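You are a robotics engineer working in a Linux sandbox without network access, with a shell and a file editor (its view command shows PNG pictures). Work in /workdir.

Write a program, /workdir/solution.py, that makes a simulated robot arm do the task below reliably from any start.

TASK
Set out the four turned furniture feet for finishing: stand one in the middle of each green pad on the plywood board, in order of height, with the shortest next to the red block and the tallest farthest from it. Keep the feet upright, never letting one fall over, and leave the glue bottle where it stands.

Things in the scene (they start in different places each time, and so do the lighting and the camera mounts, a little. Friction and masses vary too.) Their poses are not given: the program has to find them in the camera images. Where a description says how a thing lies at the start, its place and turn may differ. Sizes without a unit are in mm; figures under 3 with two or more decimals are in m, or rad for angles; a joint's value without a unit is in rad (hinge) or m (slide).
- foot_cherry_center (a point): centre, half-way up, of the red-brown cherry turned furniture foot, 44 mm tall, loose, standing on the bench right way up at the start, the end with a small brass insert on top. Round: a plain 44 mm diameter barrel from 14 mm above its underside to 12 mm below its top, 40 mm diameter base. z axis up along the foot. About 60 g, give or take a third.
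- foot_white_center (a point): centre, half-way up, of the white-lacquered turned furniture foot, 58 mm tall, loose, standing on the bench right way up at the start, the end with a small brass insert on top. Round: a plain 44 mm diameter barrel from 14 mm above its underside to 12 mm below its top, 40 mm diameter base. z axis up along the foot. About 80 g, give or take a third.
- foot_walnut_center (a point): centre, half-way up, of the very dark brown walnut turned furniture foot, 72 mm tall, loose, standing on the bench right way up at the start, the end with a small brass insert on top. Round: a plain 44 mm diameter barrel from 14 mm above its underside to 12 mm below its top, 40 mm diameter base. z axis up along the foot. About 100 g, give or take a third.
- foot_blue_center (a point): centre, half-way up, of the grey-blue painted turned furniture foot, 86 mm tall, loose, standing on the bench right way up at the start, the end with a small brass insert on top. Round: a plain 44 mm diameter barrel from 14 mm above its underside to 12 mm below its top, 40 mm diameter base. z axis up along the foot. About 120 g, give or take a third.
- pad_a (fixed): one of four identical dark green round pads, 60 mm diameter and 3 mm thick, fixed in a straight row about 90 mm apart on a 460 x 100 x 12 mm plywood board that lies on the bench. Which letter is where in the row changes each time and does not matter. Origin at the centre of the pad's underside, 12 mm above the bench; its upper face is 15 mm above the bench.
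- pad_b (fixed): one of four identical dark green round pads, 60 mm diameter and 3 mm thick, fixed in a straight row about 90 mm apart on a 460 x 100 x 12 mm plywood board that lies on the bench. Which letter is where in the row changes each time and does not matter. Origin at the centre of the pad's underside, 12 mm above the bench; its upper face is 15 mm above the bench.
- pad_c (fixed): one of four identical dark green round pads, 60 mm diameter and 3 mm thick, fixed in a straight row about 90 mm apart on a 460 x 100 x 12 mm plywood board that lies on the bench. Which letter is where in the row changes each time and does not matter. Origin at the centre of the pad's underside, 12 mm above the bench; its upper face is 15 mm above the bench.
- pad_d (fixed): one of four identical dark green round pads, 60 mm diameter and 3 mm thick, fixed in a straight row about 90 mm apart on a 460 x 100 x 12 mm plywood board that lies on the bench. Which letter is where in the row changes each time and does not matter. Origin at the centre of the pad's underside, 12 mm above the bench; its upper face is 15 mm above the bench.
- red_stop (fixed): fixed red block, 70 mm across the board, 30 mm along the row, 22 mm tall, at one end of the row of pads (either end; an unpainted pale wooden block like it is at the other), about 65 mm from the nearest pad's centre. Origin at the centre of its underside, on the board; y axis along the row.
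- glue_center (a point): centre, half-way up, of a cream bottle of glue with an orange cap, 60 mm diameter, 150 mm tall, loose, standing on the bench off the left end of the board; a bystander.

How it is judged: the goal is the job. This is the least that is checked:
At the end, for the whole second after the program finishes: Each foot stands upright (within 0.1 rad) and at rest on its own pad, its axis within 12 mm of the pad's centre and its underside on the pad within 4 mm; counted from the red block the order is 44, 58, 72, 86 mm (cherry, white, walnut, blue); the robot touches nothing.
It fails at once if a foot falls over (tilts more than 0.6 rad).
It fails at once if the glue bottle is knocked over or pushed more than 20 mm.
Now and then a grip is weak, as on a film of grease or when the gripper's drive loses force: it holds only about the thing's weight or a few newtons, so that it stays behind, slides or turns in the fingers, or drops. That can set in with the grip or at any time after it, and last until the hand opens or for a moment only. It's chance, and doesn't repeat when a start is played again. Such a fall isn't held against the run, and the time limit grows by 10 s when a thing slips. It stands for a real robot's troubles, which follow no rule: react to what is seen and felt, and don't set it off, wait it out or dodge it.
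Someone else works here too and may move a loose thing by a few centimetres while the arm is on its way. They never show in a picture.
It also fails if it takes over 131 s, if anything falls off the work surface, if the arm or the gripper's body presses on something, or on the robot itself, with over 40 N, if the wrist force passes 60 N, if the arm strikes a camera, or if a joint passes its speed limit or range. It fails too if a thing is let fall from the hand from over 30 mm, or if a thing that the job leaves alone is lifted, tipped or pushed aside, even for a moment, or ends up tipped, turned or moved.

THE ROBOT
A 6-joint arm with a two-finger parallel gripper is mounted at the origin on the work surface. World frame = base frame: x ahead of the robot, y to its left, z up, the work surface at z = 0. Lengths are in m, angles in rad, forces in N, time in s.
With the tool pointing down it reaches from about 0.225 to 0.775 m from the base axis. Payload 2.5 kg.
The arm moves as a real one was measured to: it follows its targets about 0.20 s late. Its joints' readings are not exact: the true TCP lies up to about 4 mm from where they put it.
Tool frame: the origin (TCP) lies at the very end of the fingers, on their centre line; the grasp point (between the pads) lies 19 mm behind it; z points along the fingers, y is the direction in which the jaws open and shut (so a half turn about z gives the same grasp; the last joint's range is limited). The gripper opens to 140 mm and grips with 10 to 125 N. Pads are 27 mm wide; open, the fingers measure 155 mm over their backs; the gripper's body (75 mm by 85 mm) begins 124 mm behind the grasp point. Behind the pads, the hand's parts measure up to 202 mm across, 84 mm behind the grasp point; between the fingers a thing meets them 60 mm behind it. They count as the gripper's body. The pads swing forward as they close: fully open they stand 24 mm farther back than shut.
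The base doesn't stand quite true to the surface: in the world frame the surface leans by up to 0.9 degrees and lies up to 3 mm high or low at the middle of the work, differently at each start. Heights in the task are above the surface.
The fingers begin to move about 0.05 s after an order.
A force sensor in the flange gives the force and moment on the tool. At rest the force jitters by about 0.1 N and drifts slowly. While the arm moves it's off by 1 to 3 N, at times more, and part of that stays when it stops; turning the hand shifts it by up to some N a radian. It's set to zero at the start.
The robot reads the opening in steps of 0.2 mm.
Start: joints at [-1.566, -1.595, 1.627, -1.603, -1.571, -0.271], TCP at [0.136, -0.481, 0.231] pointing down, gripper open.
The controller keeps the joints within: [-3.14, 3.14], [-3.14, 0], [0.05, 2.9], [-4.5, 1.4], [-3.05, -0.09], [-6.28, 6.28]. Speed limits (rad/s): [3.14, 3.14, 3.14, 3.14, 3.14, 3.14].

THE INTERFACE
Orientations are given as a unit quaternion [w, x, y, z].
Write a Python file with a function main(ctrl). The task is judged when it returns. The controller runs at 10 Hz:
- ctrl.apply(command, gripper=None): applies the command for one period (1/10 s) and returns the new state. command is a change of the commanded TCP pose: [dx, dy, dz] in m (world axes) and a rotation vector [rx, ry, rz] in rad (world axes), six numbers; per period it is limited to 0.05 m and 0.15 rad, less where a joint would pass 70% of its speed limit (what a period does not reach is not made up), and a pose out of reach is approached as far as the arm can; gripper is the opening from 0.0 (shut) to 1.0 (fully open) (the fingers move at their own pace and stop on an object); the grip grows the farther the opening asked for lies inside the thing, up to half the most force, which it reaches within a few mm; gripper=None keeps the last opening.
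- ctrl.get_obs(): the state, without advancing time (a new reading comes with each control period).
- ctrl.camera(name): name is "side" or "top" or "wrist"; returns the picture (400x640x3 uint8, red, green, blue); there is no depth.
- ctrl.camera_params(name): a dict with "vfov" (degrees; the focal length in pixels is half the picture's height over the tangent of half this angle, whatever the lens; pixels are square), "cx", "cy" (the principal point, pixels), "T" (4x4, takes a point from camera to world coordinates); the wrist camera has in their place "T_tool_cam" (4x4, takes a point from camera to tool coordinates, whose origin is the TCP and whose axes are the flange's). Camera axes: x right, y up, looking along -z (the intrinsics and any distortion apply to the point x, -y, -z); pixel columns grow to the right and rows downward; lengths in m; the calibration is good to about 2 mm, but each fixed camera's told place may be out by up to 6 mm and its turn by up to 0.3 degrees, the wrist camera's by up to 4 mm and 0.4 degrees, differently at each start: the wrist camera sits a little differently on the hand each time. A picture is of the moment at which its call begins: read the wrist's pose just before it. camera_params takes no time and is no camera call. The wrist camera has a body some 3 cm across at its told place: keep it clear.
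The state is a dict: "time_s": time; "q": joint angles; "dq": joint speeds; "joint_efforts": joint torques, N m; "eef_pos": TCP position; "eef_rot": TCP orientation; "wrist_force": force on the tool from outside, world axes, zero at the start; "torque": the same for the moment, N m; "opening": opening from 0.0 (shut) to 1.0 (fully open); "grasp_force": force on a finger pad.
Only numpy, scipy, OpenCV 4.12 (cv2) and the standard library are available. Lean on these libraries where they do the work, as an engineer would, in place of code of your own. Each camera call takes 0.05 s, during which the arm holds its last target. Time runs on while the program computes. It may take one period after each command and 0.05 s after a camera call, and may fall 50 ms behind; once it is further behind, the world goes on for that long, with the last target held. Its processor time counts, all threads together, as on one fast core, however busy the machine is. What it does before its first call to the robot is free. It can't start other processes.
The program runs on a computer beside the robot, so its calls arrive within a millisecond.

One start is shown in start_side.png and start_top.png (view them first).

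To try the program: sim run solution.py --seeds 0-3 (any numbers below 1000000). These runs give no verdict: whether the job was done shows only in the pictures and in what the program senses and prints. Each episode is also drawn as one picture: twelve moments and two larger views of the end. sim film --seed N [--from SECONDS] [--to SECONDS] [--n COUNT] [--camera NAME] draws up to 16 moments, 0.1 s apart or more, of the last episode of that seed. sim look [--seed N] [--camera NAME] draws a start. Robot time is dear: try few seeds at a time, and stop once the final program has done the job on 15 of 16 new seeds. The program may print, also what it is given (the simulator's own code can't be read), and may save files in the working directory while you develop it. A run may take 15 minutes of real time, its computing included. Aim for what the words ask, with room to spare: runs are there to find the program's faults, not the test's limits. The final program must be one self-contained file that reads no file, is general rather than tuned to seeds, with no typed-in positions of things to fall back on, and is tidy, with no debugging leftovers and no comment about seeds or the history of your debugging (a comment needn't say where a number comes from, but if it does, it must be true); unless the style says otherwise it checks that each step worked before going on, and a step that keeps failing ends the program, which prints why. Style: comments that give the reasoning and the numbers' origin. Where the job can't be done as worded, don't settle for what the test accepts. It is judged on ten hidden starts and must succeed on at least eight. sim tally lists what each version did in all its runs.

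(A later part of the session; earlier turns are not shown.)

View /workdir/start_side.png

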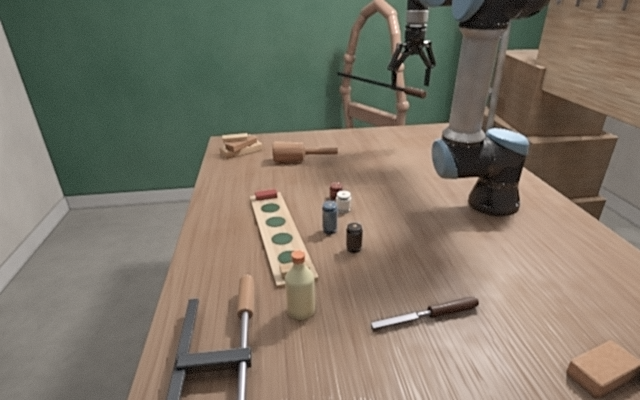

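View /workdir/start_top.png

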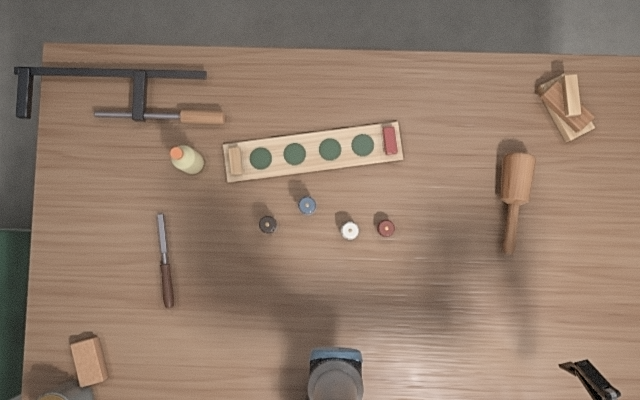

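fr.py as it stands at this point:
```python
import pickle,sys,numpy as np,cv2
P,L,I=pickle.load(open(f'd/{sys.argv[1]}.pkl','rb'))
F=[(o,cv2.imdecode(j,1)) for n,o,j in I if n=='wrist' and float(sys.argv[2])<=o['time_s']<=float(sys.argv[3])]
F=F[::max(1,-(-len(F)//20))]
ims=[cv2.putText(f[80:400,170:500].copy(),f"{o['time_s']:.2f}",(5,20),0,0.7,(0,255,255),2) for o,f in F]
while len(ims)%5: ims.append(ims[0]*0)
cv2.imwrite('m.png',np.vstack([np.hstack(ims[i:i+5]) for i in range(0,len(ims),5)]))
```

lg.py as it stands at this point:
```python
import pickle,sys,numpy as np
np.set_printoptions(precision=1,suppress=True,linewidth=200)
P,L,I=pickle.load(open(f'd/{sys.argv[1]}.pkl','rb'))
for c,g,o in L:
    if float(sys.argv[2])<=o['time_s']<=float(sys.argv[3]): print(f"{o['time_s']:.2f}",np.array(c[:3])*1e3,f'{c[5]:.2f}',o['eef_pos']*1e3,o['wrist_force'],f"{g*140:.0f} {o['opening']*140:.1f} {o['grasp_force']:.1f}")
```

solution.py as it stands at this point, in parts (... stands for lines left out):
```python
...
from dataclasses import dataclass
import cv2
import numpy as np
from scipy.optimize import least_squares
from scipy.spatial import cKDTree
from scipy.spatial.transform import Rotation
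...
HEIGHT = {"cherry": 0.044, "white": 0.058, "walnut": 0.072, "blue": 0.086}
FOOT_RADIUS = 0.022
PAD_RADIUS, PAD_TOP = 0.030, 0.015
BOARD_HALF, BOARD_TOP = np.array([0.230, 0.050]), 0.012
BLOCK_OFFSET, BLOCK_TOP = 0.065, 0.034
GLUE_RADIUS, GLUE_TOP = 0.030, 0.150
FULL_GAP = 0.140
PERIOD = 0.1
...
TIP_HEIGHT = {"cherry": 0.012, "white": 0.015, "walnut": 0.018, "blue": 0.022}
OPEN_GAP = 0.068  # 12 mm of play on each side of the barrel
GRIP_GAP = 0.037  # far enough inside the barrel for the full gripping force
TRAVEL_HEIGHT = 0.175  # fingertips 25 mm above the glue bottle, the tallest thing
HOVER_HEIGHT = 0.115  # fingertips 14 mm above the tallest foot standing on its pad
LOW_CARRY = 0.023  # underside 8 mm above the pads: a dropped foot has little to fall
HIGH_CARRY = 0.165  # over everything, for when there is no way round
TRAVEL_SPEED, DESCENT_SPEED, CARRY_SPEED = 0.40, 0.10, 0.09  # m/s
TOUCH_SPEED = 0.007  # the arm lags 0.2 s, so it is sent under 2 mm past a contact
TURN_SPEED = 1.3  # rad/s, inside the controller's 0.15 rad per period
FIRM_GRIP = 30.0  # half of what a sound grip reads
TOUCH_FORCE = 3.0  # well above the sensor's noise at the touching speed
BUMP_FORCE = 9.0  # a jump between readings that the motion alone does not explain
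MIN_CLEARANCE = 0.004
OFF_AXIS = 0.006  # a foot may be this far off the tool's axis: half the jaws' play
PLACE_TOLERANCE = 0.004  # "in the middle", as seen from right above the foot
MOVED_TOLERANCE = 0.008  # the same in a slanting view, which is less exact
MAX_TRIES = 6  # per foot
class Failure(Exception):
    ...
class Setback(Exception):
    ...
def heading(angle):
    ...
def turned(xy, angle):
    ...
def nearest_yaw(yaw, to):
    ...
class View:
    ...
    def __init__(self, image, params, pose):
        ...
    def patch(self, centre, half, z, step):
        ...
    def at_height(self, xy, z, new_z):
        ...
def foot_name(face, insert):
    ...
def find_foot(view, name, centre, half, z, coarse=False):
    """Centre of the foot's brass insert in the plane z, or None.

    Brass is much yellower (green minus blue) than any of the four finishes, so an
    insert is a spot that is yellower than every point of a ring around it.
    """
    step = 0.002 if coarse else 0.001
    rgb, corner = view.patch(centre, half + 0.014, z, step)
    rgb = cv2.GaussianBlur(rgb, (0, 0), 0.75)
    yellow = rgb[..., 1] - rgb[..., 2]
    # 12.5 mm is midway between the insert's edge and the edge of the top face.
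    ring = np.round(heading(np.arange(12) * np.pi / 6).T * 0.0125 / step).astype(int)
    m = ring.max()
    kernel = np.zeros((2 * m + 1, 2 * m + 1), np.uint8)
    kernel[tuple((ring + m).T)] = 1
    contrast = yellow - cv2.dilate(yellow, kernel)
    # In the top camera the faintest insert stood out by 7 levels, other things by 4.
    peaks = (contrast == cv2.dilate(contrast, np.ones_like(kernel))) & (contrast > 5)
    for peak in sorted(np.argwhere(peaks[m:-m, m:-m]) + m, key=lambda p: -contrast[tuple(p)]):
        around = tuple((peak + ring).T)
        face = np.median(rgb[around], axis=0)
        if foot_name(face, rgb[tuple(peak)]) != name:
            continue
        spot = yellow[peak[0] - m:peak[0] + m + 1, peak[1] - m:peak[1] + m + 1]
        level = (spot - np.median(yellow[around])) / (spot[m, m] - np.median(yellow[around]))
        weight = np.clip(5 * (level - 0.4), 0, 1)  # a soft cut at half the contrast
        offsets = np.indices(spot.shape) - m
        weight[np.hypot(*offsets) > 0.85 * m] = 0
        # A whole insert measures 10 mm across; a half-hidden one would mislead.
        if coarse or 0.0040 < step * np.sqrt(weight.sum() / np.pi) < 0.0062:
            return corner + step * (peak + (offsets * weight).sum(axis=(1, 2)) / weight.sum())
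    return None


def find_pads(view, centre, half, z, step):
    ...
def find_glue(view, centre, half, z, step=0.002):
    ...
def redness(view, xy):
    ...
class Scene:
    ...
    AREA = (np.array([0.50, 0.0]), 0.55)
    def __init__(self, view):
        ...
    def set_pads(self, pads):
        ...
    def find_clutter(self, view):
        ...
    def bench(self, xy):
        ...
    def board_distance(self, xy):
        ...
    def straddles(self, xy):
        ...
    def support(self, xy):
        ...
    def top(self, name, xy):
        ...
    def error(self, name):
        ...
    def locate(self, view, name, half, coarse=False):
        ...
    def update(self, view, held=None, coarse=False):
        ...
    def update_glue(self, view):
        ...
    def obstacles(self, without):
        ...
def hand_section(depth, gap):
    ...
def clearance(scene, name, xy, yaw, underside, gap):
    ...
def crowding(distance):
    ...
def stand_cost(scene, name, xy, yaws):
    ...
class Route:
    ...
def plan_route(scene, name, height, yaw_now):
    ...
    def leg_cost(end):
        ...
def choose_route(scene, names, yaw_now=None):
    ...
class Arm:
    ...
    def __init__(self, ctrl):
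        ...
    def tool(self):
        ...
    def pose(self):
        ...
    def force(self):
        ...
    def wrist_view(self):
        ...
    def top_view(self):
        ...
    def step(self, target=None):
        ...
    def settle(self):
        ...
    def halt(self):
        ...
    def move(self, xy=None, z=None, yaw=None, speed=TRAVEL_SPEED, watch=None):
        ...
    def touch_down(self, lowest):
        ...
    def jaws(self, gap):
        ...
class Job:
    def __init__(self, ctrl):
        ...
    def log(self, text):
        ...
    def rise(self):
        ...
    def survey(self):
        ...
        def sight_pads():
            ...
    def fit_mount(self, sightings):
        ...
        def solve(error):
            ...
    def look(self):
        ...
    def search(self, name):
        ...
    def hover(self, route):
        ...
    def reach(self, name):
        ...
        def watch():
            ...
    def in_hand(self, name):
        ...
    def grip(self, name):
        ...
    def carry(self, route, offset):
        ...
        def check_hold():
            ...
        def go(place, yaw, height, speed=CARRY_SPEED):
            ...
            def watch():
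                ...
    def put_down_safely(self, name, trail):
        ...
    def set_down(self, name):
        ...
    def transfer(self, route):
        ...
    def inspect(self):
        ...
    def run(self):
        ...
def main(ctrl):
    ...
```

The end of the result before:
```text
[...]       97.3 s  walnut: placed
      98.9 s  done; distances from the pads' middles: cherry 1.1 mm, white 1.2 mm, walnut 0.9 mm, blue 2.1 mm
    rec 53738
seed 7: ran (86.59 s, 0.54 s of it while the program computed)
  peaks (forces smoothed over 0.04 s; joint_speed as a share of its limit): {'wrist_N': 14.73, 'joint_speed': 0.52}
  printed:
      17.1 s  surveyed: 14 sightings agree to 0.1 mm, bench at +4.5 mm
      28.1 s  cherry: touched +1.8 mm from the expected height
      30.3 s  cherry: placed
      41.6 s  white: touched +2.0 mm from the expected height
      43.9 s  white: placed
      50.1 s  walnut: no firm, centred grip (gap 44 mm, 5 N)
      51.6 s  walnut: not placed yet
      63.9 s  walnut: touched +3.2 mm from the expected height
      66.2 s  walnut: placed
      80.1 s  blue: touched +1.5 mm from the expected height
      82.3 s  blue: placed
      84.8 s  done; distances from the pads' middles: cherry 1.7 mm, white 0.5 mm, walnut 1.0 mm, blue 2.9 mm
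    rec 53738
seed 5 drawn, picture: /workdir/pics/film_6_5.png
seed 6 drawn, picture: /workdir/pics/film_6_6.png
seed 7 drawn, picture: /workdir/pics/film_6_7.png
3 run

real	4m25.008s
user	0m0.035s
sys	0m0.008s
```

```bash
cd /workdir; sed -i "s/P\['top'\]\['cx'\]\*1e4/P['top']['T'][0][3]*1e7/" rec.txt; python3 lg.py 53738 0 200 | tail -1; python3 fr.py 53738 66 83
```

View /workdir/pics/film_6_5.png

View /workdir/m.png

```text
118.31 [0. 0. 0.] 0.00 [585.3  24.2 162.4] [-2.3 -4.  -0.5] 68 68.1 0.0
```

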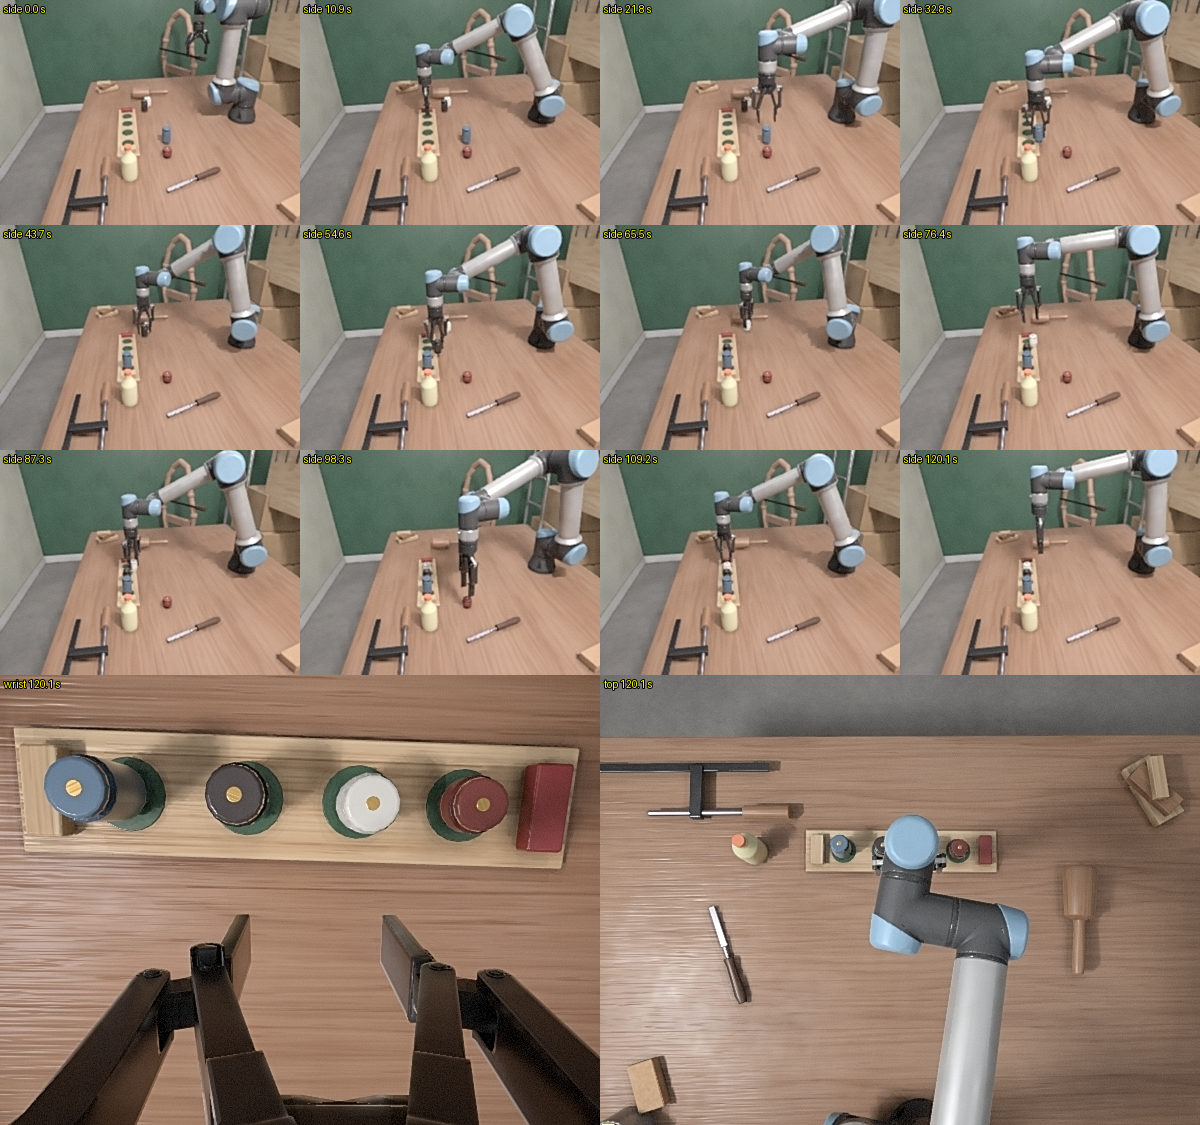

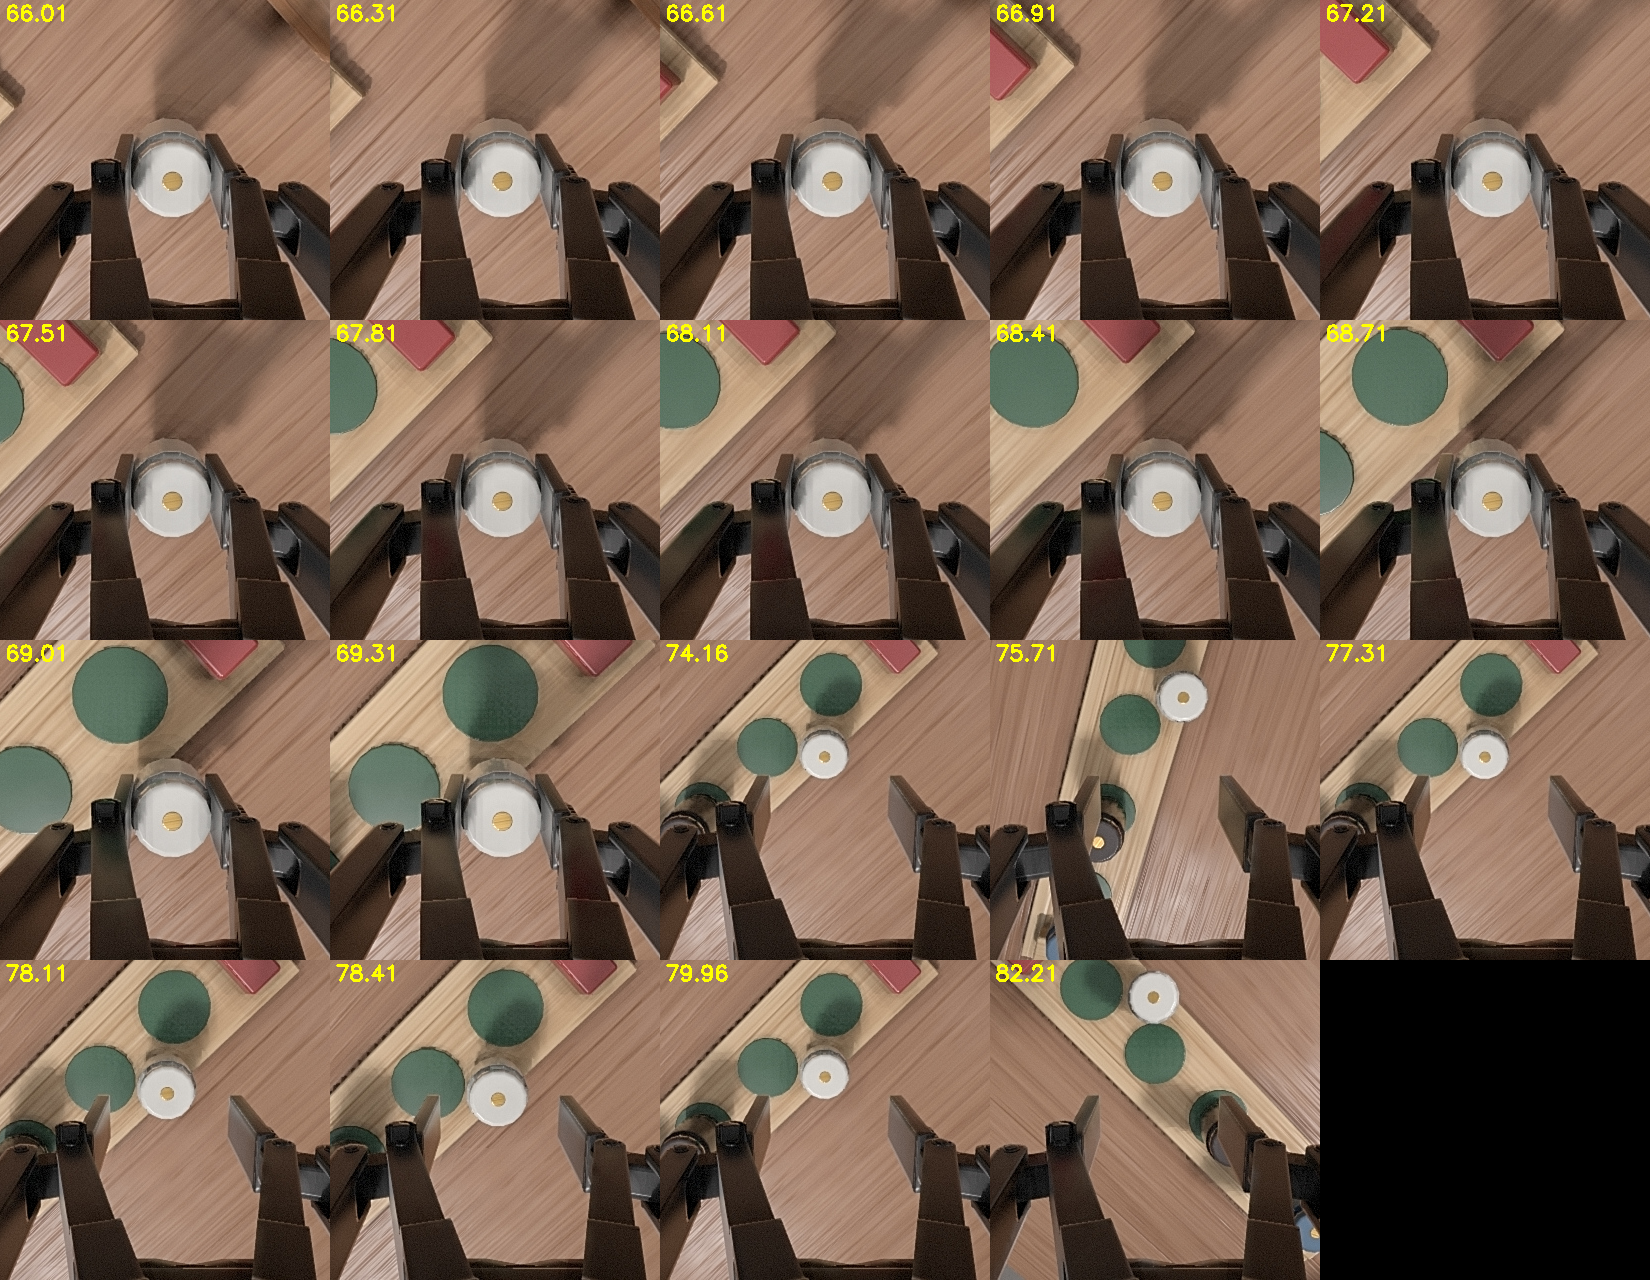

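```bash
cd /workdir; cp d/53738.pkl d/s5.pkl; cat > t5.py <<'E'
import re,pickle,sys
src=open('solution.py').read()
src=src.replace("        # A whole insert","        D.append((contrast[tuple(peak)],face,rgb[tuple(peak)],step*1e3*np.sqrt(weight.sum()/np.pi),np.linalg.eigvalsh(np.cov(offsets.reshape(2,-1),aweights=weight.ravel())),np.ptp(rgb[around][:,1]),np.abs(spot-yellow[tuple(peak)]).max(),corner+step*peak))\n        # A whole insert")
D=[];exec(src)
np.set_printoptions(precision=3,suppress=True,linewidth=200)
P,L,I=pickle.load(open(f'd/{sys.argv[1]}.pkl','rb'))
sc=None;S={}
for n,o,j in I:
    if n!='wrist': continue
    im=cv2.imdecode(j,1)[...,::-1].copy()
    T=np.eye(4);T[:3,:3]=Rotation.from_quat(o['eef_rot'],scalar_first=True).as_matrix();T[:3,3]=o['eef_pos']
    v=View(im,P[n],T@P[n]['T_tool_cam'])
    for name in HEIGHT:
        for off in ((0,0),(0,.11),(0,-.11),(.11,0),(-.11,0)):
            D.clear(); r=find_foot(v,name,o['eef_pos'][:2]+off,0.06,HEIGHT[name]+0.015)
            for d in D:
                if d[0]<35 or d[4][0]/d[4][1]<0.75: print(name,round(o['time_s'],1),f'c{d[0]:.0f}',d[1].astype(int),d[2].astype(int),f'r{d[3]:.1f} round{d[4][0]/d[4][1]:.2f} ptp{d[5]:.0f}',d[7],r is not None)
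                else: S.setdefault(name,[]).append([d[0],d[3],d[4][0]/d[4][1],d[5],d[2][1]-d[2][2],d[1][1]/d[2][1]])
for k,v in S.items(): print(k,len(v),np.min(v,0),np.max(v,0))
E
python3 t5.py s5 > o.txt; wc -l o.txt; grep True o.txt | head -70; tail -4 o.txt; python3 lg.py s5 87 93.5
```

```text
385 o.txt
cherry 10.0 c9 [125  86  77] [195 164 133] r5.9 round0.77 ptp96 [ 0.637 -0.17 ] True
walnut 15.0 c11 [75 66 52] [195 166 135] r6.1 round0.19 ptp108 [0.673 0.195] True
walnut 30.7 c6 [83 64 52] [154 122 103] r4.8 round0.14 ptp118 [0.491 0.19 ] True
walnut 31.3 c5 [62 42 34] [82 59 46] r5.9 round0.35 ptp118 [0.495 0.205] True
walnut 31.6 c6 [81 68 57] [158 127 110] r5.3 round0.14 ptp117 [0.514 0.198] True
cherry 31.9 c7 [64 39 32] [85 60 45] r5.1 round0.09 ptp147 [0.495 0.266] True
walnut 31.9 c5 [51 30 22] [82 58 44] r5.3 round0.09 ptp102 [0.496 0.244] True
walnut 32.2 c8 [76 67 59] [205 175 145] r6.6 round0.25 ptp127 [0.599 0.216] True
walnut 32.2 c5 [62 45 36] [107  79  59] r5.6 round0.10 ptp112 [0.513 0.23 ] True
walnut 32.2 c5 [62 45 36] [107  79  59] r5.6 round0.10 ptp112 [0.513 0.23 ] True
walnut 32.3 c10 [61 53 47] [201 168 138] r6.3 round0.42 ptp135 [0.606 0.209] True
walnut 32.3 c5 [77 55 42] [109  81  61] r5.5 round0.05 ptp131 [0.527 0.228] True
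walnut 32.3 c5 [77 55 42] [109  81  61] r5.5 round0.05 ptp131 [0.527 0.228] True
walnut 32.3 c7 [47 33 23] [133 106  88] r4.4 round0.13 ptp104 [0.499 0.221] True
walnut 32.6 c14 [73 62 53] [201 171 137] r6.4 round0.29 ptp118 [0.634 0.212] True
walnut 32.6 c11 [69 63 58] [190 163 134] r5.9 round0.54 ptp106 [0.634 0.175] True
cherry 33.2 c5 [106  79  60] [137 109  83] r5.5 round0.06 ptp128 [0.603 0.235] True
walnut 33.2 c5 [107  90  76] [147 123 100] r4.1 round0.27 ptp152 [0.622 0.243] True
walnut 33.4 c9 [55 48 38] [211 186 158] r5.4 round0.32 ptp122 [0.695 0.209] True
walnut 33.4 c6 [107  91  78] [148 124 101] r4.6 round0.16 ptp146 [0.632 0.243] True
walnut 33.8 c6 [97 82 67] [136 115  92] r4.3 round0.14 ptp142 [0.64  0.243] True
walnut 40.2 c14 [45 36 31] [185 156 126] r5.9 round0.32 ptp96 [ 0.615 -0.127] True
walnut 40.3 c12 [43 35 30] [181 153 123] r5.8 round0.40 ptp98 [ 0.615 -0.131] True
white 40.5 c5 [130 108  91] [151 131 108] r5.2 round0.05 ptp128 [ 0.587 -0.052] True
walnut 40.5 c5 [119  97  80] [152 131 109] r4.9 round0.05 ptp124 [ 0.587 -0.062] True
walnut 40.5 c12 [45 37 32] [184 156 126] r5.7 round0.34 ptp102 [ 0.614 -0.134] True
walnut 40.6 c11 [50 42 37] [186 155 125] r5.9 round0.51 ptp94 [ 0.613 -0.137] True
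cherry 40.8 c6 [140 114  91] [196 172 142] r5.9 round0.19 ptp97 [ 0.681 -0.2  ] True
cherry 41.2 c7 [153 117  95] [207 180 150] r6.0 round0.11 ptp99 [ 0.679 -0.197] True
cherry 41.4 c7 [147 116  94] [211 186 155] r5.7 round0.23 ptp74 [ 0.677 -0.203] True
cherry 41.5 c8 [151 121  97] [215 188 156] r5.3 round0.16 ptp98 [ 0.677 -0.203] True
cherry 42.0 c7 [154 124 101] [217 189 157] r5.6 round0.25 ptp87 [ 0.676 -0.204] True
cherry 46.1 c6 [140 111  90] [197 174 144] r6.1 round0.24 ptp98 [ 0.683 -0.199] True
walnut 46.1 c13 [45 37 32] [184 156 127] r5.6 round0.48 ptp89 [ 0.616 -0.126] True
walnut 46.3 c5 [120  98  82] [152 132 109] r5.0 round0.05 ptp120 [ 0.587 -0.057] True
walnut 46.3 c14 [43 34 31] [181 152 122] r5.5 round0.39 ptp98 [ 0.615 -0.131] True
walnut 46.4 c12 [49 37 32] [183 155 125] r5.6 round0.39 ptp89 [ 0.614 -0.133] True
walnut 46.6 c11 [49 41 35] [185 156 125] r5.8 round0.44 ptp91 [ 0.613 -0.137] True
cherry 46.7 c6 [139 114  91] [196 173 143] r5.9 round0.20 ptp96 [ 0.681 -0.2  ] True
cherry 46.9 c6 [139 114  91] [195 171 141] r6.1 round0.21 ptp79 [ 0.68 -0.2 ] True
cherry 47.0 c7 [140 112  90] [204 180 150] r6.0 round0.25 ptp92 [ 0.679 -0.202] True
cherry 47.2 c7 [142 113  92] [209 184 153] r5.8 round0.29 ptp89 [ 0.678 -0.203] True
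cherry 47.3 c7 [149 118  95] [210 184 152] r5.6 round0.17 ptp99 [ 0.678 -0.202] True
cherry 47.5 c8 [151 121  98] [215 188 156] r5.3 round0.16 ptp99 [ 0.676 -0.203] True
cherry 47.9 c7 [154 123 100] [217 189 157] r5.4 round0.19 ptp73 [ 0.675 -0.203] True
cherry 48.8 c7 [156 126 101] [222 193 161] r5.3 round0.18 ptp95 [ 0.676 -0.204] True
walnut 48.8 c7 [59 46 38] [173 142 123] r4.6 round0.14 ptp68 [ 0.495 -0.171] True
cherry 48.9 c7 [155 118  97] [219 192 161] r6.1 round0.31 ptp72 [ 0.675 -0.204] True
walnut 48.9 c6 [55 43 35] [152 122 105] r5.2 round0.23 ptp67 [ 0.494 -0.171] True
cherry 49.1 c7 [156 124 100] [220 193 161] r5.3 round0.20 ptp81 [ 0.675 -0.204] True
walnut 49.1 c6 [57 43 35] [152 122 104] r4.8 round0.19 ptp68 [ 0.493 -0.171] True
cherry 49.2 c7 [155 123 100] [220 193 161] r5.8 round0.24 ptp70 [ 0.675 -0.204] True
walnut 49.2 c5 [57 45 33] [147 118 101] r5.1 round0.28 ptp73 [ 0.492 -0.17 ] True
cherry 49.4 c7 [154 123 100] [218 191 159] r5.4 round0.22 ptp92 [ 0.676 -0.203] True
cherry 49.5 c8 [153 122  99] [218 192 160] r5.7 round0.24 ptp78 [ 0.676 -0.203] True
walnut 49.5 c5 [55 40 34] [167 138 120] r5.4 round0.23 ptp67 [ 0.486 -0.164] True
cherry 49.7 c7 [160 122  98] [213 186 154] r5.6 round0.10 ptp92 [ 0.677 -0.197] True
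walnut 49.7 c5 [56 40 32] [169 140 122] r5.2 round0.20 ptp64 [ 0.484 -0.162] True
cherry 49.8 c7 [150 114  92] [215 189 158] r6.0 round0.36 ptp73 [ 0.676 -0.203] True
walnut 49.8 c5 [56 42 32] [166 136 118] r5.1 round0.22 ptp62 [ 0.483 -0.161] True
cherry 50.0 c8 [151 121  98] [217 190 158] r5.7 round0.19 ptp100 [ 0.678 -0.202] True
walnut 50.0 c6 [55 40 32] [166 136 118] r5.0 round0.16 ptp66 [ 0.483 -0.158] True
cherry 50.1 c7 [149 118  96] [215 189 157] r5.9 round0.29 ptp76 [ 0.677 -0.202] True
walnut 50.1 c6 [55 40 32] [167 137 119] r5.0 round0.19 ptp69 [ 0.483 -0.154] True
cherry 50.3 c7 [152 121  98] [212 185 154] r5.6 round0.20 ptp86 [ 0.678 -0.2  ] True
cherry 50.4 c8 [151 118  96] [212 185 153] r5.6 round0.24 ptp85 [ 0.678 -0.199] True
cherry 50.6 c7 [153 118  96] [210 183 152] r5.8 round0.26 ptp75 [ 0.679 -0.197] True
walnut 50.6 c5 [63 48 37] [163 135 118] r5.5 round0.33 ptp69 [ 0.487 -0.131] True
cherry 50.7 c7 [154 117  95] [207 181 150] r6.1 round0.13 ptp63 [ 0.679 -0.19 ] True
cherry 50.9 c7 [151 116  94] [206 179 149] r5.5 round0.20 ptp74 [ 0.679 -0.193] True
cherry 55 [35.042  4.417  0.829  2.974 38.944  0.3  ] [ 78.248   5.018   0.981 111.183  82.185   0.761]
blue 51 [88.779  4.392  0.879  4.898 66.103  0.572] [102.191   5.167   0.983  46.817  84.061   0.729]
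white 170 [46.696  3.992  0.839  1.969 51.699  0.998] [70.676  4.791  0.99  99.547 75.676  1.556]
walnut 79 [51.405  4.415  0.893  5.394 62.093  0.385] [81.189  5.16   0.992 54.814 81.939  0.472]
87.06 [0. 0. 0.] 0.00 [622.9 -55.   27.8] [-1.2 -1.3  0.2] 63 63.1 0.0
87.16 [0. 0. 0.] 0.00 [622.9 -55.   27.8] [-1.2 -1.1  0.1] 58 57.9 0.0
87.26 [0. 0. 0.] 0.00 [622.9 -55.1  27.8] [-1.2 -1.1  0.3] 52 52.7 0.0
87.36 [0. 0. 0.] 0.00 [622.9 -55.   27.8] [-1.5 -1.1 -0.1] 47 47.6 0.0
87.46 [0. 0. 0.] 0.00 [623.  -55.1  27.9] [-1.2 -1.1  1.7] 42 43.0 19.3
87.56 [0. 0. 0.] 0.00 [623.2 -55.2  28.2] [-1.1 -1.6  4. ] 37 41.2 62.0
87.66 [0. 0. 0.] 0.00 [623.2 -55.2  28.2] [-1.9 -1.3  4.5] 37 41.2 62.0
87.76 [0. 0. 0.] 0.00 [623.2 -55.2  28.2] [-1.8 -1.4  4.8] 37 41.2 62.0
87.91 [0.  0.  1.8] 0.00 [623.2 -55.2  28.2] [-0.6 -1.5  1.7] 37 41.2 61.9
88.06 [0.  0.  3.7] 0.00 [622.8 -55.   29.1] [-1.5 -1.2 -0.9] 37 41.2 61.6
88.21 [0.  0.  3.7] 0.00 [622.8 -55.   31.9] [-1.8 -1.1 -1.2] 37 41.2 61.6
88.36 [0.  0.  1.8] 0.00 [622.9 -55.   35.3] [-1.2 -1.  -0.4] 37 41.2 61.6
88.51 [2.4 2.7 0. ] 0.00 [623.  -54.8  37.6] [-1.7 -1.1 -0.8] 37 41.2 61.6
88.66 [4.9 5.5 0.1] 0.00 [624.7 -53.   38.5] [-2.2 -1.6 -0.8] 37 41.2 61.6
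88.81 [7.3 8.2 0.1] 0.00 [628.6 -48.6  38.7] [-1.7 -1.5 -0.9] 37 41.2 61.6
88.96 [7.3 8.2 0.1] 0.00 [634.8 -41.7  38.8] [-1.7 -1.6 -0.9] 37 41.2 61.6
89.11 [7.3 8.2 0.1] 0.00 [641.9 -33.9  39. ] [-1.3 -1.  -0.8] 37 41.2 61.6
89.26 [4.9 5.5 0.1] 0.00 [649.1 -25.9  39.1] [-1.8 -1.3 -0.7] 37 41.2 61.6
89.41 [2.4 2.7 0. ] 0.00 [654.7 -19.6  39.2] [-1.5 -1.1 -0.7] 37 42.4 32.5
89.56 [0. 0. 0.] 0.00 [658.1 -15.7  39.2] [-1.5 -1.1 -0.6] 37 43.0 17.2
89.66 [0. 0. 0.] 0.00 [659.  -14.8  39.2] [-1.5 -1.  -0.5] 37 43.0 17.2
89.76 [0. 0. 0.] 0.00 [659.3 -14.3  39.2] [-1.5 -0.9 -0.7] 37 43.0 17.2
89.86 [-0.6 -0.7  0. ] 0.00 [659.4 -14.2  39.2] [-1.6 -1.  -0.5] 37 43.0 17.2
89.96 [-0.6 -0.7  0. ] 0.00 [659.2 -14.5  39.2] [-1.6 -1.1 -0.6] 37 43.0 17.2
90.06 [-0.6 -0.7  0. ] 0.00 [658.7 -15.   39.2] [-1.3 -1.2 -0.6] 37 43.0 17.2
90.16 [-0.6 -0.7  0. ] 0.00 [658.2 -15.6  39.2] [-1.4 -0.8 -0.5] 37 43.0 17.2
90.26 [0. 0. 0.] 0.00 [657.6 -16.2  39.2] [-1.4 -0.9 -0.8] 37 43.0 17.2
90.36 [0. 0. 0.] 0.00 [657.3 -16.6  39.2] [-1.5 -0.9 -1.3] 37 43.0 17.2
90.46 [ 0.   0.  -0.7] 0.00 [657.2 -16.7  39.2] [-1.4 -1.1 -0.8] 37 43.0 17.2
90.56 [ 0.   0.  -0.7] 0.00 [657.1 -16.8  38.8] [-1.4 -0.8 -0.8] 37 43.0 17.2
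90.66 [ 0.   0.  -0.7] 0.00 [657.1 -16.8  38.3] [-1.3 -1.  -0.6] 37 43.0 17.2
90.76 [ 0.   0.  -0.7] 0.00 [657.1 -16.8  37.7] [-1.1 -0.8 -0.7] 37 43.0 17.2
90.86 [ 0.   0.  -0.7] 0.00 [657.1 -16.8  37.1] [-1.5 -0.7 -0.8] 37 43.0 17.2
90.96 [ 0.   0.  -0.7] 0.00 [657.1 -16.9  36.3] [-1.1 -0.9 -0.5] 37 43.0 17.2
91.06 [ 0.   0.  -0.7] 0.00 [657.1 -16.9  35.6] [-1.2 -1.  -0.8] 37 43.0 17.2
91.16 [ 0.   0.  -0.7] 0.00 [657.1 -16.8  34.9] [-1.7 -1.  -0.4] 37 43.0 17.2
91.26 [ 0.   0.  -0.7] 0.00 [657.1 -16.8  34.2] [-1.4 -1.1 -0.4] 37 43.0 17.2
91.36 [ 0.   0.  -0.7] 0.00 [657.1 -16.9  33.5] [-1.8 -0.9 -0.6] 37 43.0 17.2
91.46 [ 0.   0.  -0.7] 0.00 [657.1 -16.8  32.8] [-1.4 -0.6 -0.4] 37 43.0 17.2
91.56 [ 0.   0.  -0.7] 0.00 [657.1 -16.8  32.1] [-1.4 -1.2 -0.3] 37 43.0 17.2
91.66 [ 0.   0.  -0.7] 0.00 [657.2 -16.9  31.6] [-1.8 -1.2  2.5] 37 43.2 17.2
91.76 [ 0.   0.  -0.7] 0.00 [657.3 -17.   31. ] [-2.1 -1.4  2.1] 37 43.2 17.2
91.86 [ 0.   0.  -0.7] 0.00 [657.3 -16.9  30.3] [-1.8 -1.2  1.9] 37 43.2 17.2
91.96 [ 0.   0.  -0.7] 0.00 [657.2 -16.9  29.5] [-2.  -1.4  2.2] 37 43.2 17.2
92.06 [ 0.   0.  -0.7] 0.00 [657.2 -17.   28.9] [-2.  -1.5  2.2] 37 43.2 17.2
92.16 [ 0.   0.  -0.7] 0.00 [657.3 -16.9  28.2] [-1.8 -1.5  2.1] 37 43.2 17.2
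92.26 [ 0.   0.  -0.7] 0.00 [657.2 -16.9  27.5] [-2.2 -1.5  2.1] 37 43.2 17.2
92.36 [ 0.   0.  -0.7] 0.00 [657.2 -17.   26.8] [-2.  -1.5  1.9] 37 43.2 17.2
92.46 [ 0.   0.  -0.7] 0.00 [657.2 -16.9  26.1] [-2.1 -1.7  2. ] 37 43.2 17.2
92.56 [ 0.   0.  -0.7] 0.00 [657.3 -17.   25.4] [-2.1 -1.4  2.2] 37 43.2 17.2
92.66 [ 0.   0.  -0.7] 0.00 [657.3 -16.9  24.7] [-1.8 -1.4  2.3] 37 43.2 17.2
92.76 [0. 0. 0.] 0.00 [657.4 -17.   24.2] [-3.4 -1.4  7.1] 42 42.8 28.8
92.86 [0. 0. 0.] 0.00 [657.3 -16.9  23.7] [-1.6 -1.   0.1] 47 47.2 0.0
92.96 [0. 0. 0.] 0.00 [657.1 -16.9  23.3] [-1.5 -1.1  0.3] 52 52.1 0.0
93.06 [0. 0. 0.] 0.00 [657.1 -16.8  23.2] [-1.7 -1.1  0.2] 58 57.3 0.0
93.16 [0. 0. 0.] 0.00 [657.1 -16.9  23.2] [-1.7 -0.9  0.1] 63 62.5 0.0
93.26 [0. 0. 0.] 0.00 [657.2 -16.8  23.2] [-1.7 -1.   0.1] 68 67.7 0.0
93.36 [0. 0. 0.] 0.00 [657.1 -16.8  23.2] [-1.8 -0.9  0.2] 68 68.1 0.0
93.46 [0. 0. 0.] 0.00 [657.2 -16.8  23.2] [-1.6 -1.1  0.1] 68 68.1 0.0
```

```bash
cd /workdir; head -n -4 o.txt | awk '{print substr($3,2), $0}' | sort -nr | head -24; head -n -4 o.txt | grep -E "round0.[6-9]"|head -30;  python3 lg.py s5 24 26;python3 lg.py s5 42.5 44;  python3 lg.py s5 0 20 | awk 'NR%4==0'
```

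```text
40 walnut 69.3 c40 [85 80 80] [247 226 156] r6.2 round0.17 ptp93 [0.663 0.08 ] True
36 white 51.3 c36 [209 202 199] [239 213 160] r5.0 round0.08 ptp20 [ 0.528 -0.248] True
35 white 51.2 c35 [209 204 200] [246 205 131] r5.6 round0.21 ptp35 [ 0.527 -0.248] True
35 cherry 104.9 c35 [71 37 34] [109  86  48] r5.0 round0.95 ptp38 [ 0.56  -0.005] True
34 cherry 98.9 c34 [90 47 44] [125 100  60] r4.5 round0.98 ptp52 [0.496 0.284] True
33 walnut 28.5 c33 [47 35 28] [216 201 161] r2.4 round0.50 ptp109 [0.489 0.247] False
33 walnut 22.6 c33 [43 31 25] [217 202 161] r2.4 round0.58 ptp108 [0.488 0.247] False
33 walnut 104.1 c33 [79 73 73] [194 166 118] r4.6 round0.13 ptp23 [0.663 0.077] True
33 cherry 99.4 c33 [84 44 42] [111  89  50] r4.5 round0.98 ptp49 [0.497 0.285] True
33 cherry 98.8 c33 [91 48 44] [116  92  53] r4.5 round0.91 ptp48 [0.496 0.284] True
33 cherry 98.6 c33 [88 47 44] [116  92  53] r4.5 round0.94 ptp46 [0.497 0.283] True
33 cherry 104.7 c33 [70 36 33] [105  83  47] r5.0 round0.94 ptp49 [0.556 0.005] True
33 cherry 104.1 c33 [67 34 31] [107  85  48] r5.0 round0.94 ptp51 [0.543 0.057] True
33 cherry 103.7 c33 [72 36 34] [109  86  49] r4.9 round0.96 ptp56 [0.533 0.095] True
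32 cherry 104.6 c32 [65 32 29] [98 78 43] r5.1 round0.96 ptp38 [0.553 0.021] True
32 cherry 104.4 c32 [69 34 32] [105  84  48] r5.0 round0.94 ptp49 [0.548 0.032] True
32 cherry 104.3 c32 [69 35 33] [108  86  49] r5.0 round0.95 ptp51 [0.545 0.045] True
32 cherry 104.0 c32 [70 35 33] [107  85  49] r5.0 round0.94 ptp54 [0.54  0.069] True
32 cherry 103.8 c32 [68 34 32] [106  84  47] r5.0 round0.95 ptp53 [0.537 0.082] True
32 cherry 102.9 c32 [71 37 35] [106  84  48] r5.0 round0.96 ptp56 [0.517 0.159] True
32 cherry 102.6 c32 [70 36 34] [107  85  48] r5.1 round0.99 ptp51 [0.511 0.186] True
32 cherry 102.5 c32 [72 38 35] [103  83  46] r5.0 round0.98 ptp50 [0.508 0.198] True
32 cherry 101.6 c32 [68 35 33] [104  83  47] r5.1 round0.98 ptp56 [0.491 0.272] True
32 cherry 101.1 c32 [68 35 33] [102  81  44] r5.1 round0.97 ptp53 [0.491 0.283] True
cherry 10.0 c5 [126 100  83] [193 160 128] r9.6 round0.76 ptp106 [ 0.66 -0.13] False
cherry 10.0 c9 [125  86  77] [195 164 133] r5.9 round0.77 ptp96 [ 0.637 -0.17 ] True
walnut 32.8 c6 [48 44 35] [192 171 145] r6.5 round0.79 ptp108 [0.645 0.175] False
white 33.1 c5 [145 140 137] [205 174 143] r9.3 round0.61 ptp164 [0.639 0.216] False
cherry 51.6 c5 [127  97  78] [173 145 114] r7.8 round0.62 ptp78 [ 0.61  -0.186] False
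walnut 64.0 c5 [114  90  71] [198 165 131] r7.0 round0.82 ptp133 [ 0.608 -0.228] False
walnut 65.3 c5 [114  91  70] [197 164 130] r7.3 round0.80 ptp132 [ 0.608 -0.227] False
cherry 68.0 c6 [52 28 23] [145 112  94] r6.3 round0.66 ptp153 [ 0.555 -0.076] False
cherry 68.0 c6 [52 28 23] [145 112  94] r6.3 round0.66 ptp153 [ 0.555 -0.076] False
cherry 68.6 c7 [111  83  67] [155 128 100] r8.0 round0.60 ptp55 [ 0.621 -0.184] False
cherry 68.7 c8 [118  88  71] [178 149 119] r7.9 round0.61 ptp43 [ 0.621 -0.181] False
walnut 69.3 c6 [117 102  80] [198 169 139] r7.8 round0.66 ptp92 [ 0.662 -0.019] False
walnut 78.0 c7 [103 104  84] [191 162 131] r8.0 round0.70 ptp123 [ 0.662 -0.008] False
walnut 78.6 c6 [101  95  77] [174 148 121] r5.7 round0.74 ptp102 [ 0.665 -0.013] True
walnut 85.4 c8 [100  88  68] [191 162 131] r8.3 round0.84 ptp109 [ 0.661 -0.006] False
walnut 85.5 c7 [101  88  68] [190 160 130] r7.6 round0.61 ptp105 [ 0.661 -0.008] False
walnut 86.0 c6 [102 101  82] [176 151 124] r6.1 round0.73 ptp99 [ 0.666 -0.013] True
walnut 86.1 c5 [53 41 34] [179 153 126] r6.8 round0.76 ptp75 [0.661 0.001] False
walnut 86.1 c5 [53 41 34] [179 153 126] r6.8 round0.76 ptp75 [0.661 0.001] False
walnut 86.3 c6 [50 38 33] [181 155 127] r7.1 round0.76 ptp101 [ 0.663 -0.006] False
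walnut 86.3 c6 [50 38 33] [181 155 127] r7.1 round0.76 ptp101 [ 0.663 -0.006] False
walnut 86.4 c8 [40 33 28] [175 148 119] r7.1 round0.67 ptp105 [ 0.665 -0.014] False
walnut 86.6 c8 [52 39 32] [179 152 123] r6.0 round0.60 ptp112 [ 0.665 -0.018] True
cherry 98.6 c33 [88 47 44] [116  92  53] r4.5 round0.94 ptp46 [0.497 0.283] True
cherry 98.8 c33 [91 48 44] [116  92  53] r4.5 round0.91 ptp48 [0.496 0.284] True
cherry 98.9 c34 [90 47 44] [125 100  60] r4.5 round0.98 ptp52 [0.496 0.284] True
cherry 99.4 c33 [84 44 42] [111  89  50] r4.5 round0.98 ptp49 [0.497 0.285] True
cherry 100.2 c29 [69 35 32] [99 78 44] r4.6 round0.97 ptp64 [0.497 0.285] True
cherry 100.4 c29 [72 38 34] [98 78 44] r4.6 round0.98 ptp51 [0.5   0.286] True
cherry 100.5 c30 [69 34 32] [102  80  45] r4.6 round0.97 ptp65 [0.496 0.285] True
24.01 [0. 0. 0.] 0.00 [475.  177.2  26.1] [0.3 0.1 4. ] 37 42.2 61.7
24.11 [0. 0. 0.] 0.00 [474.9 177.2  26. ] [1.2 0.1 3. ] 37 42.2 62.1
24.21 [0. 0. 0.] 0.00 [474.7 177.2  25.8] [ 1.5 -0.   0.4] 37 43.8 6.7
24.31 [0. 0. 0.] 0.00 [474.8 177.2  25.9] [ 1.1 -0.1  2. ] 42 43.2 28.5
24.41 [0. 0. 0.] 0.00 [474.7 177.2  25.8] [1.1 0.1 0.2] 47 47.2 0.0
24.51 [0. 0. 0.] 0.00 [474.7 177.2  25.8] [1.1 0.2 0.2] 52 52.1 0.0
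24.61 [0. 0. 0.] 0.00 [474.7 177.2  25.8] [1.1 0.3 0.1] 58 57.3 0.0
24.71 [0. 0. 0.] 0.00 [474.7 177.2  25.7] [1.1 0.2 0.5] 63 62.5 0.0
24.81 [0. 0. 0.] 0.00 [474.7 177.2  25.7] [1.1 0.1 0.4] 68 67.7 0.0
24.91 [0. 0. 0.] 0.00 [474.7 177.2  25.8] [1.1 0.  0.1] 68 68.1 0.0
25.01 [0. 0. 0.] 0.00 [474.7 177.2  25.8] [1.  0.2 0.3] 68 68.1 0.0
25.11 [0.  0.  5.5] 0.00 [474.6 177.2  26. ] [ 1.4 -0.  -0.2] 68 68.1 0.0
25.21 [ 0.   0.  10.9] 0.00 [474.5 177.2  28.7] [ 1.4 -0.3 -0.7] 68 68.1 0.0
25.31 [ 0.   0.  16.4] 0.00 [474.6 177.2  35.6] [ 1.2 -0.  -1.2] 68 68.1 0.0
25.41 [ 0.   0.  21.9] 0.00 [474.7 177.2  47.6] [ 1.   0.7 -0.5] 68 68.1 0.0
25.51 [ 0.   0.  21.9] 0.00 [475.  177.2  64.5] [ 1.2  0.  -0.5] 68 68.1 0.0
25.61 [ 0.   0.  21.9] 0.00 [475.3 177.2  84.4] [ 0.9  0.6 -0.4] 68 68.1 0.0
25.71 [ 0.   0.  21.9] 0.00 [475.5 177.3 105.6] [1.8 0.4 0.1] 68 68.1 0.0
25.81 [ 0.   0.  16.4] 0.00 [475.6 177.3 126.9] [ 1.  -0.3  0.1] 68 68.1 0.0
25.91 [ 0.   0.  10.9] 0.00 [475.5 177.3 146. ] [0.9 0.2 0.1] 68 68.1 0.0
42.51 [0. 0. 0.] 0.00 [ 547.6 -179.1   17.3] [-0.4  0.2  1.8] 42 43.2 22.6
42.61 [0. 0. 0.] 0.00 [ 547.8 -179.2   17.5] [-0.5 -0.4  3.6] 37 41.8 61.9
42.71 [0. 0. 0.] 0.00 [ 547.9 -179.1   17.5] [-0.  -0.5  4.1] 37 41.8 62.1
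42.81 [0. 0. 0.] 0.00 [ 547.7 -179.1   17.3] [ 0.2 -0.3  2. ] 37 42.8 28.5
42.91 [0. 0. 0.] 0.00 [ 547.8 -179.1   17.3] [ 0.3 -0.2  2.5] 42 42.8 33.9
43.01 [0. 0. 0.] 0.00 [ 547.6 -179.    17.2] [-0.  -0.2  0. ] 47 47.2 0.0
43.11 [0. 0. 0.] 0.00 [ 547.5 -179.    17.1] [ 0.  -0.2  0.1] 52 52.1 0.0
43.21 [0. 0. 0.] 0.00 [ 547.6 -179.    17.1] [ 0.2 -0.4  0.3] 58 57.3 0.0
43.31 [0. 0. 0.] 0.00 [ 547.5 -179.    17.1] [ 0.1 -0.4  0.1] 63 62.5 0.0
43.41 [0. 0. 0.] 0.00 [ 547.5 -179.    17.1] [-0.2 -0.1  0.2] 68 67.7 0.0
43.51 [0. 0. 0.] 0.00 [ 547.6 -179.    17.1] [-0.1 -0.1  0.3] 68 68.1 0.0
43.61 [0. 0. 0.] 0.00 [ 547.5 -179.    17.1] [-0.  -0.2  0.1] 68 68.1 0.0
43.71 [0.  0.  5.6] 0.00 [ 547.5 -178.9   17.3] [ 0.1 -0.1 -0.5] 68 68.1 0.0
43.81 [ 0.   0.  11.2] 0.00 [ 547.4 -179.    20.2] [-0.  -0.  -0.8] 68 68.1 0.0
43.91 [ 0.   0.  16.8] 0.00 [ 547.4 -178.9   27.2] [ 0.2  0.1 -0.8] 68 68.1 0.0
0.51 [27.4 27.1 -3. ] -0.02 [ 164.3 -454.1  228.2] [-1.  -0.7 -0. ] 140 140.1 0.0
0.91 [27.4 27.1 -3. ] -0.02 [ 265.3 -356.4  217.6] [ 0.   0.1 -0.4] 140 140.1 0.0
1.31 [27.4 27.1 -3. ] -0.02 [ 374.2 -248.8  205.8] [-0.3  1.  -0.4] 140 140.1 0.0
1.71 [27.4 27.1 -3. ] -0.02 [ 483.3 -140.8  194.4] [ 0.3 -0.4 -0.2] 140 140.1 0.0
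2.11 [20.5 20.3 -2.2] -0.01 [592.4 -32.6 183.1] [ 2.1  0.5 -0.1] 140 140.1 0.0
2.51 [0. 0. 0.] 0.00 [652.5  29.9 175.4] [1.5 0.4 0.2] 140 140.1 0.0
2.96 [0. 0. 0.] 0.03 [656.3  33.9 175. ] [ 1.5  0.1 -0.1] 140 140.1 0.0
3.36 [0. 0. 0.] 0.13 [656.3  34.  175. ] [0.4 0.1 0.1] 140 140.1 0.0
3.76 [0. 0. 0.] 0.13 [656.3  33.9 175. ] [-1.3 -1.3 -0.1] 140 140.1 0.0
4.16 [0. 0. 0.] 0.13 [656.3  34.  175. ] [-2.4 -2.5 -0.4] 140 140.1 0.0
4.56 [0. 0. 0.] 0.13 [656.3  34.  175. ] [-2.4 -4.2 -0. ] 140 140.1 0.0
4.96 [0. 0. 0.] 0.13 [656.3  34.  175. ] [-2.  -5.3 -0.2] 140 140.1 0.0
5.36 [0. 0. 0.] 0.13 [656.3  34.  175. ] [-0.1 -6.3 -0.2] 140 140.1 0.0
5.76 [0. 0. 0.] 0.00 [656.3  34.  175. ] [ 1.  -7.2 -0. ] 140 140.1 0.0
6.16 [0. 0. 0.] 0.00 [656.3  34.  175. ] [ 1.4 -7.   0.1] 140 140.1 0.0
6.61 [-0.1 -7.7  0. ] -0.09 [656.3  29.3 175. ] [ 1.3 -6.4 -0.9] 0 80.2 0.0
7.01 [ -0.2 -10.3   0. ] -0.12 [655.7  -3.8 175. ] [ 0.1 -6.3 -0.1] 0 0.0 0.0
7.41 [ -0.2 -10.3   0. ] -0.12 [655.  -44.9 175. ] [-1.5 -6.1  0.6] 0 0.0 0.0
7.81 [-0.1 -5.2  0. ] -0.06 [654.3 -84.8 175. ] [-2.2 -4.1 -0. ] 0 0.0 0.0
8.21 [0. 0. 0.] 0.00 [653.9 -99.7 175. ] [-2.4 -3.4  0.4] 0 0.0 0.0
8.66 [ 0.   0.  -9.3] 0.00 [ 653.9 -100.2  172.4] [-2.4 -3.2  0.5] 0 0.0 0.0
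9.06 [  0.    0.  -18.5] 0.00 [ 654.3 -100.4  125.1] [-2.4 -3.5  0.5] 0 0.0 0.0
9.46 [ 0.   0.  -9.3] 0.00 [ 654.1 -100.4   54.5] [-2.5 -3.1 -0.5] 0 0.0 0.0
9.86 [0. 0. 0.] 0.00 [ 653.8 -100.2   27.9] [-2.1 -3.4  0.3] 0 0.0 0.0
10.31 [ 0.   0.  -0.7] 0.00 [ 653.9 -100.2   26.1] [-2.1 -3.6  0.2] 0 0.0 0.0
10.71 [ 0.   0.  -0.7] 0.00 [ 653.9 -100.2   23.4] [-2.3 -3.4  0.4] 0 0.0 0.0
11.11 [ 0.   0.  -0.7] 0.00 [ 653.9 -100.3   20.6] [-2.2 -3.4  0.3] 0 0.0 0.0
11.51 [ 0.   0.  -0.7] 0.00 [ 653.9 -100.3   17.8] [-2.3 -3.4  0.1] 0 0.0 0.0
11.91 [ 0.   0.  -0.7] 0.00 [ 653.9 -100.3   15.1] [-5.1 -3.1  6.2] 0 0.0 2.9
12.31 [0.  0.  7.4] 0.00 [ 653.8 -100.2   17.3] [-2.4 -3.4 -0.5] 0 0.0 0.0
12.71 [0.  0.  3.7] 0.00 [ 654.  -100.3   48.6] [-2.7 -3.4 -0.2] 0 0.0 0.0
13.11 [ 0.5 24.9  0. ] 0.00 [654.6 -75.3  59.7] [-2.3 -4.5 -0.7] 0 0.0 0.0
13.51 [ 0.5 24.9  0. ] 0.00 [656.7  15.5  60. ] [-2.3 -4.4  0.3] 0 0.0 0.0
13.91 [ 0.4 18.7  0. ] 0.00 [658.6 114.5  60.1] [-2.1 -3.3  0.1] 0 0.0 0.0
14.31 [ 0.   0.  -8.2] 0.00 [659.1 170.3  57.8] [-2.  -3.2  0.4] 0 0.0 0.0
14.71 [0. 0. 0.] 0.00 [659.  173.6  32.1] [-2.1 -3.6  0.1] 0 0.0 0.0
15.16 [ 0.   0.  -0.7] 0.00 [659.1 173.7  27. ] [-2.6 -3.5  0.6] 0 0.0 0.0
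15.56 [ 0.   0.  -0.7] 0.00 [659.  173.7  24.8] [-2.5 -3.4  0.2] 0 0.0 0.0
15.96 [ 0.   0.  -0.7] 0.00 [659.  173.7  22. ] [-2.5 -3.4  0.2] 0 0.0 0.0
16.36 [ 0.   0.  -0.7] 0.00 [659.  173.7  19.2] [-2.2 -3.6  0.2] 0 0.0 0.0
16.76 [0.  0.  3.4] 0.00 [659.  173.7  19. ] [-2.3 -3.8  0.1] 0 -0.0 0.0
17.16 [0.  0.  6.8] 0.00 [659.1 173.7  41.4] [-1.5 -3.6  0.3] 0 -0.0 0.0
17.56 [ 0.   0.  17.8] 0.00 [659.  173.7  70. ] [-2.6 -3.9 -0.4] 68 59.9 0.0
17.96 [ 0.   0.  11.9] 0.00 [659.8 173.8 143.6] [-2.5 -3.7 -0.4] 68 68.1 0.0
18.36 [0. 0. 0.] 0.00 [659.1 173.7 177.5] [-2.5 -3.2 -0.2] 68 68.1 0.0
18.86 [-7.8  0.1 -0. ] -0.06 [656.8 173.7 178.7] [-1.8 -3.2 -0.1] 68 68.1 0.0
19.26 [-15.5   0.3  -0. ] -0.13 [617.4 174.5 179. ] [-1.  -3.   0.2] 68 68.1 0.0
19.66 [-15.5   0.3  -0. ] -0.13 [556.1 175.7 179.1] [-1.   0.2 -0.1] 68 68.1 0.0
```

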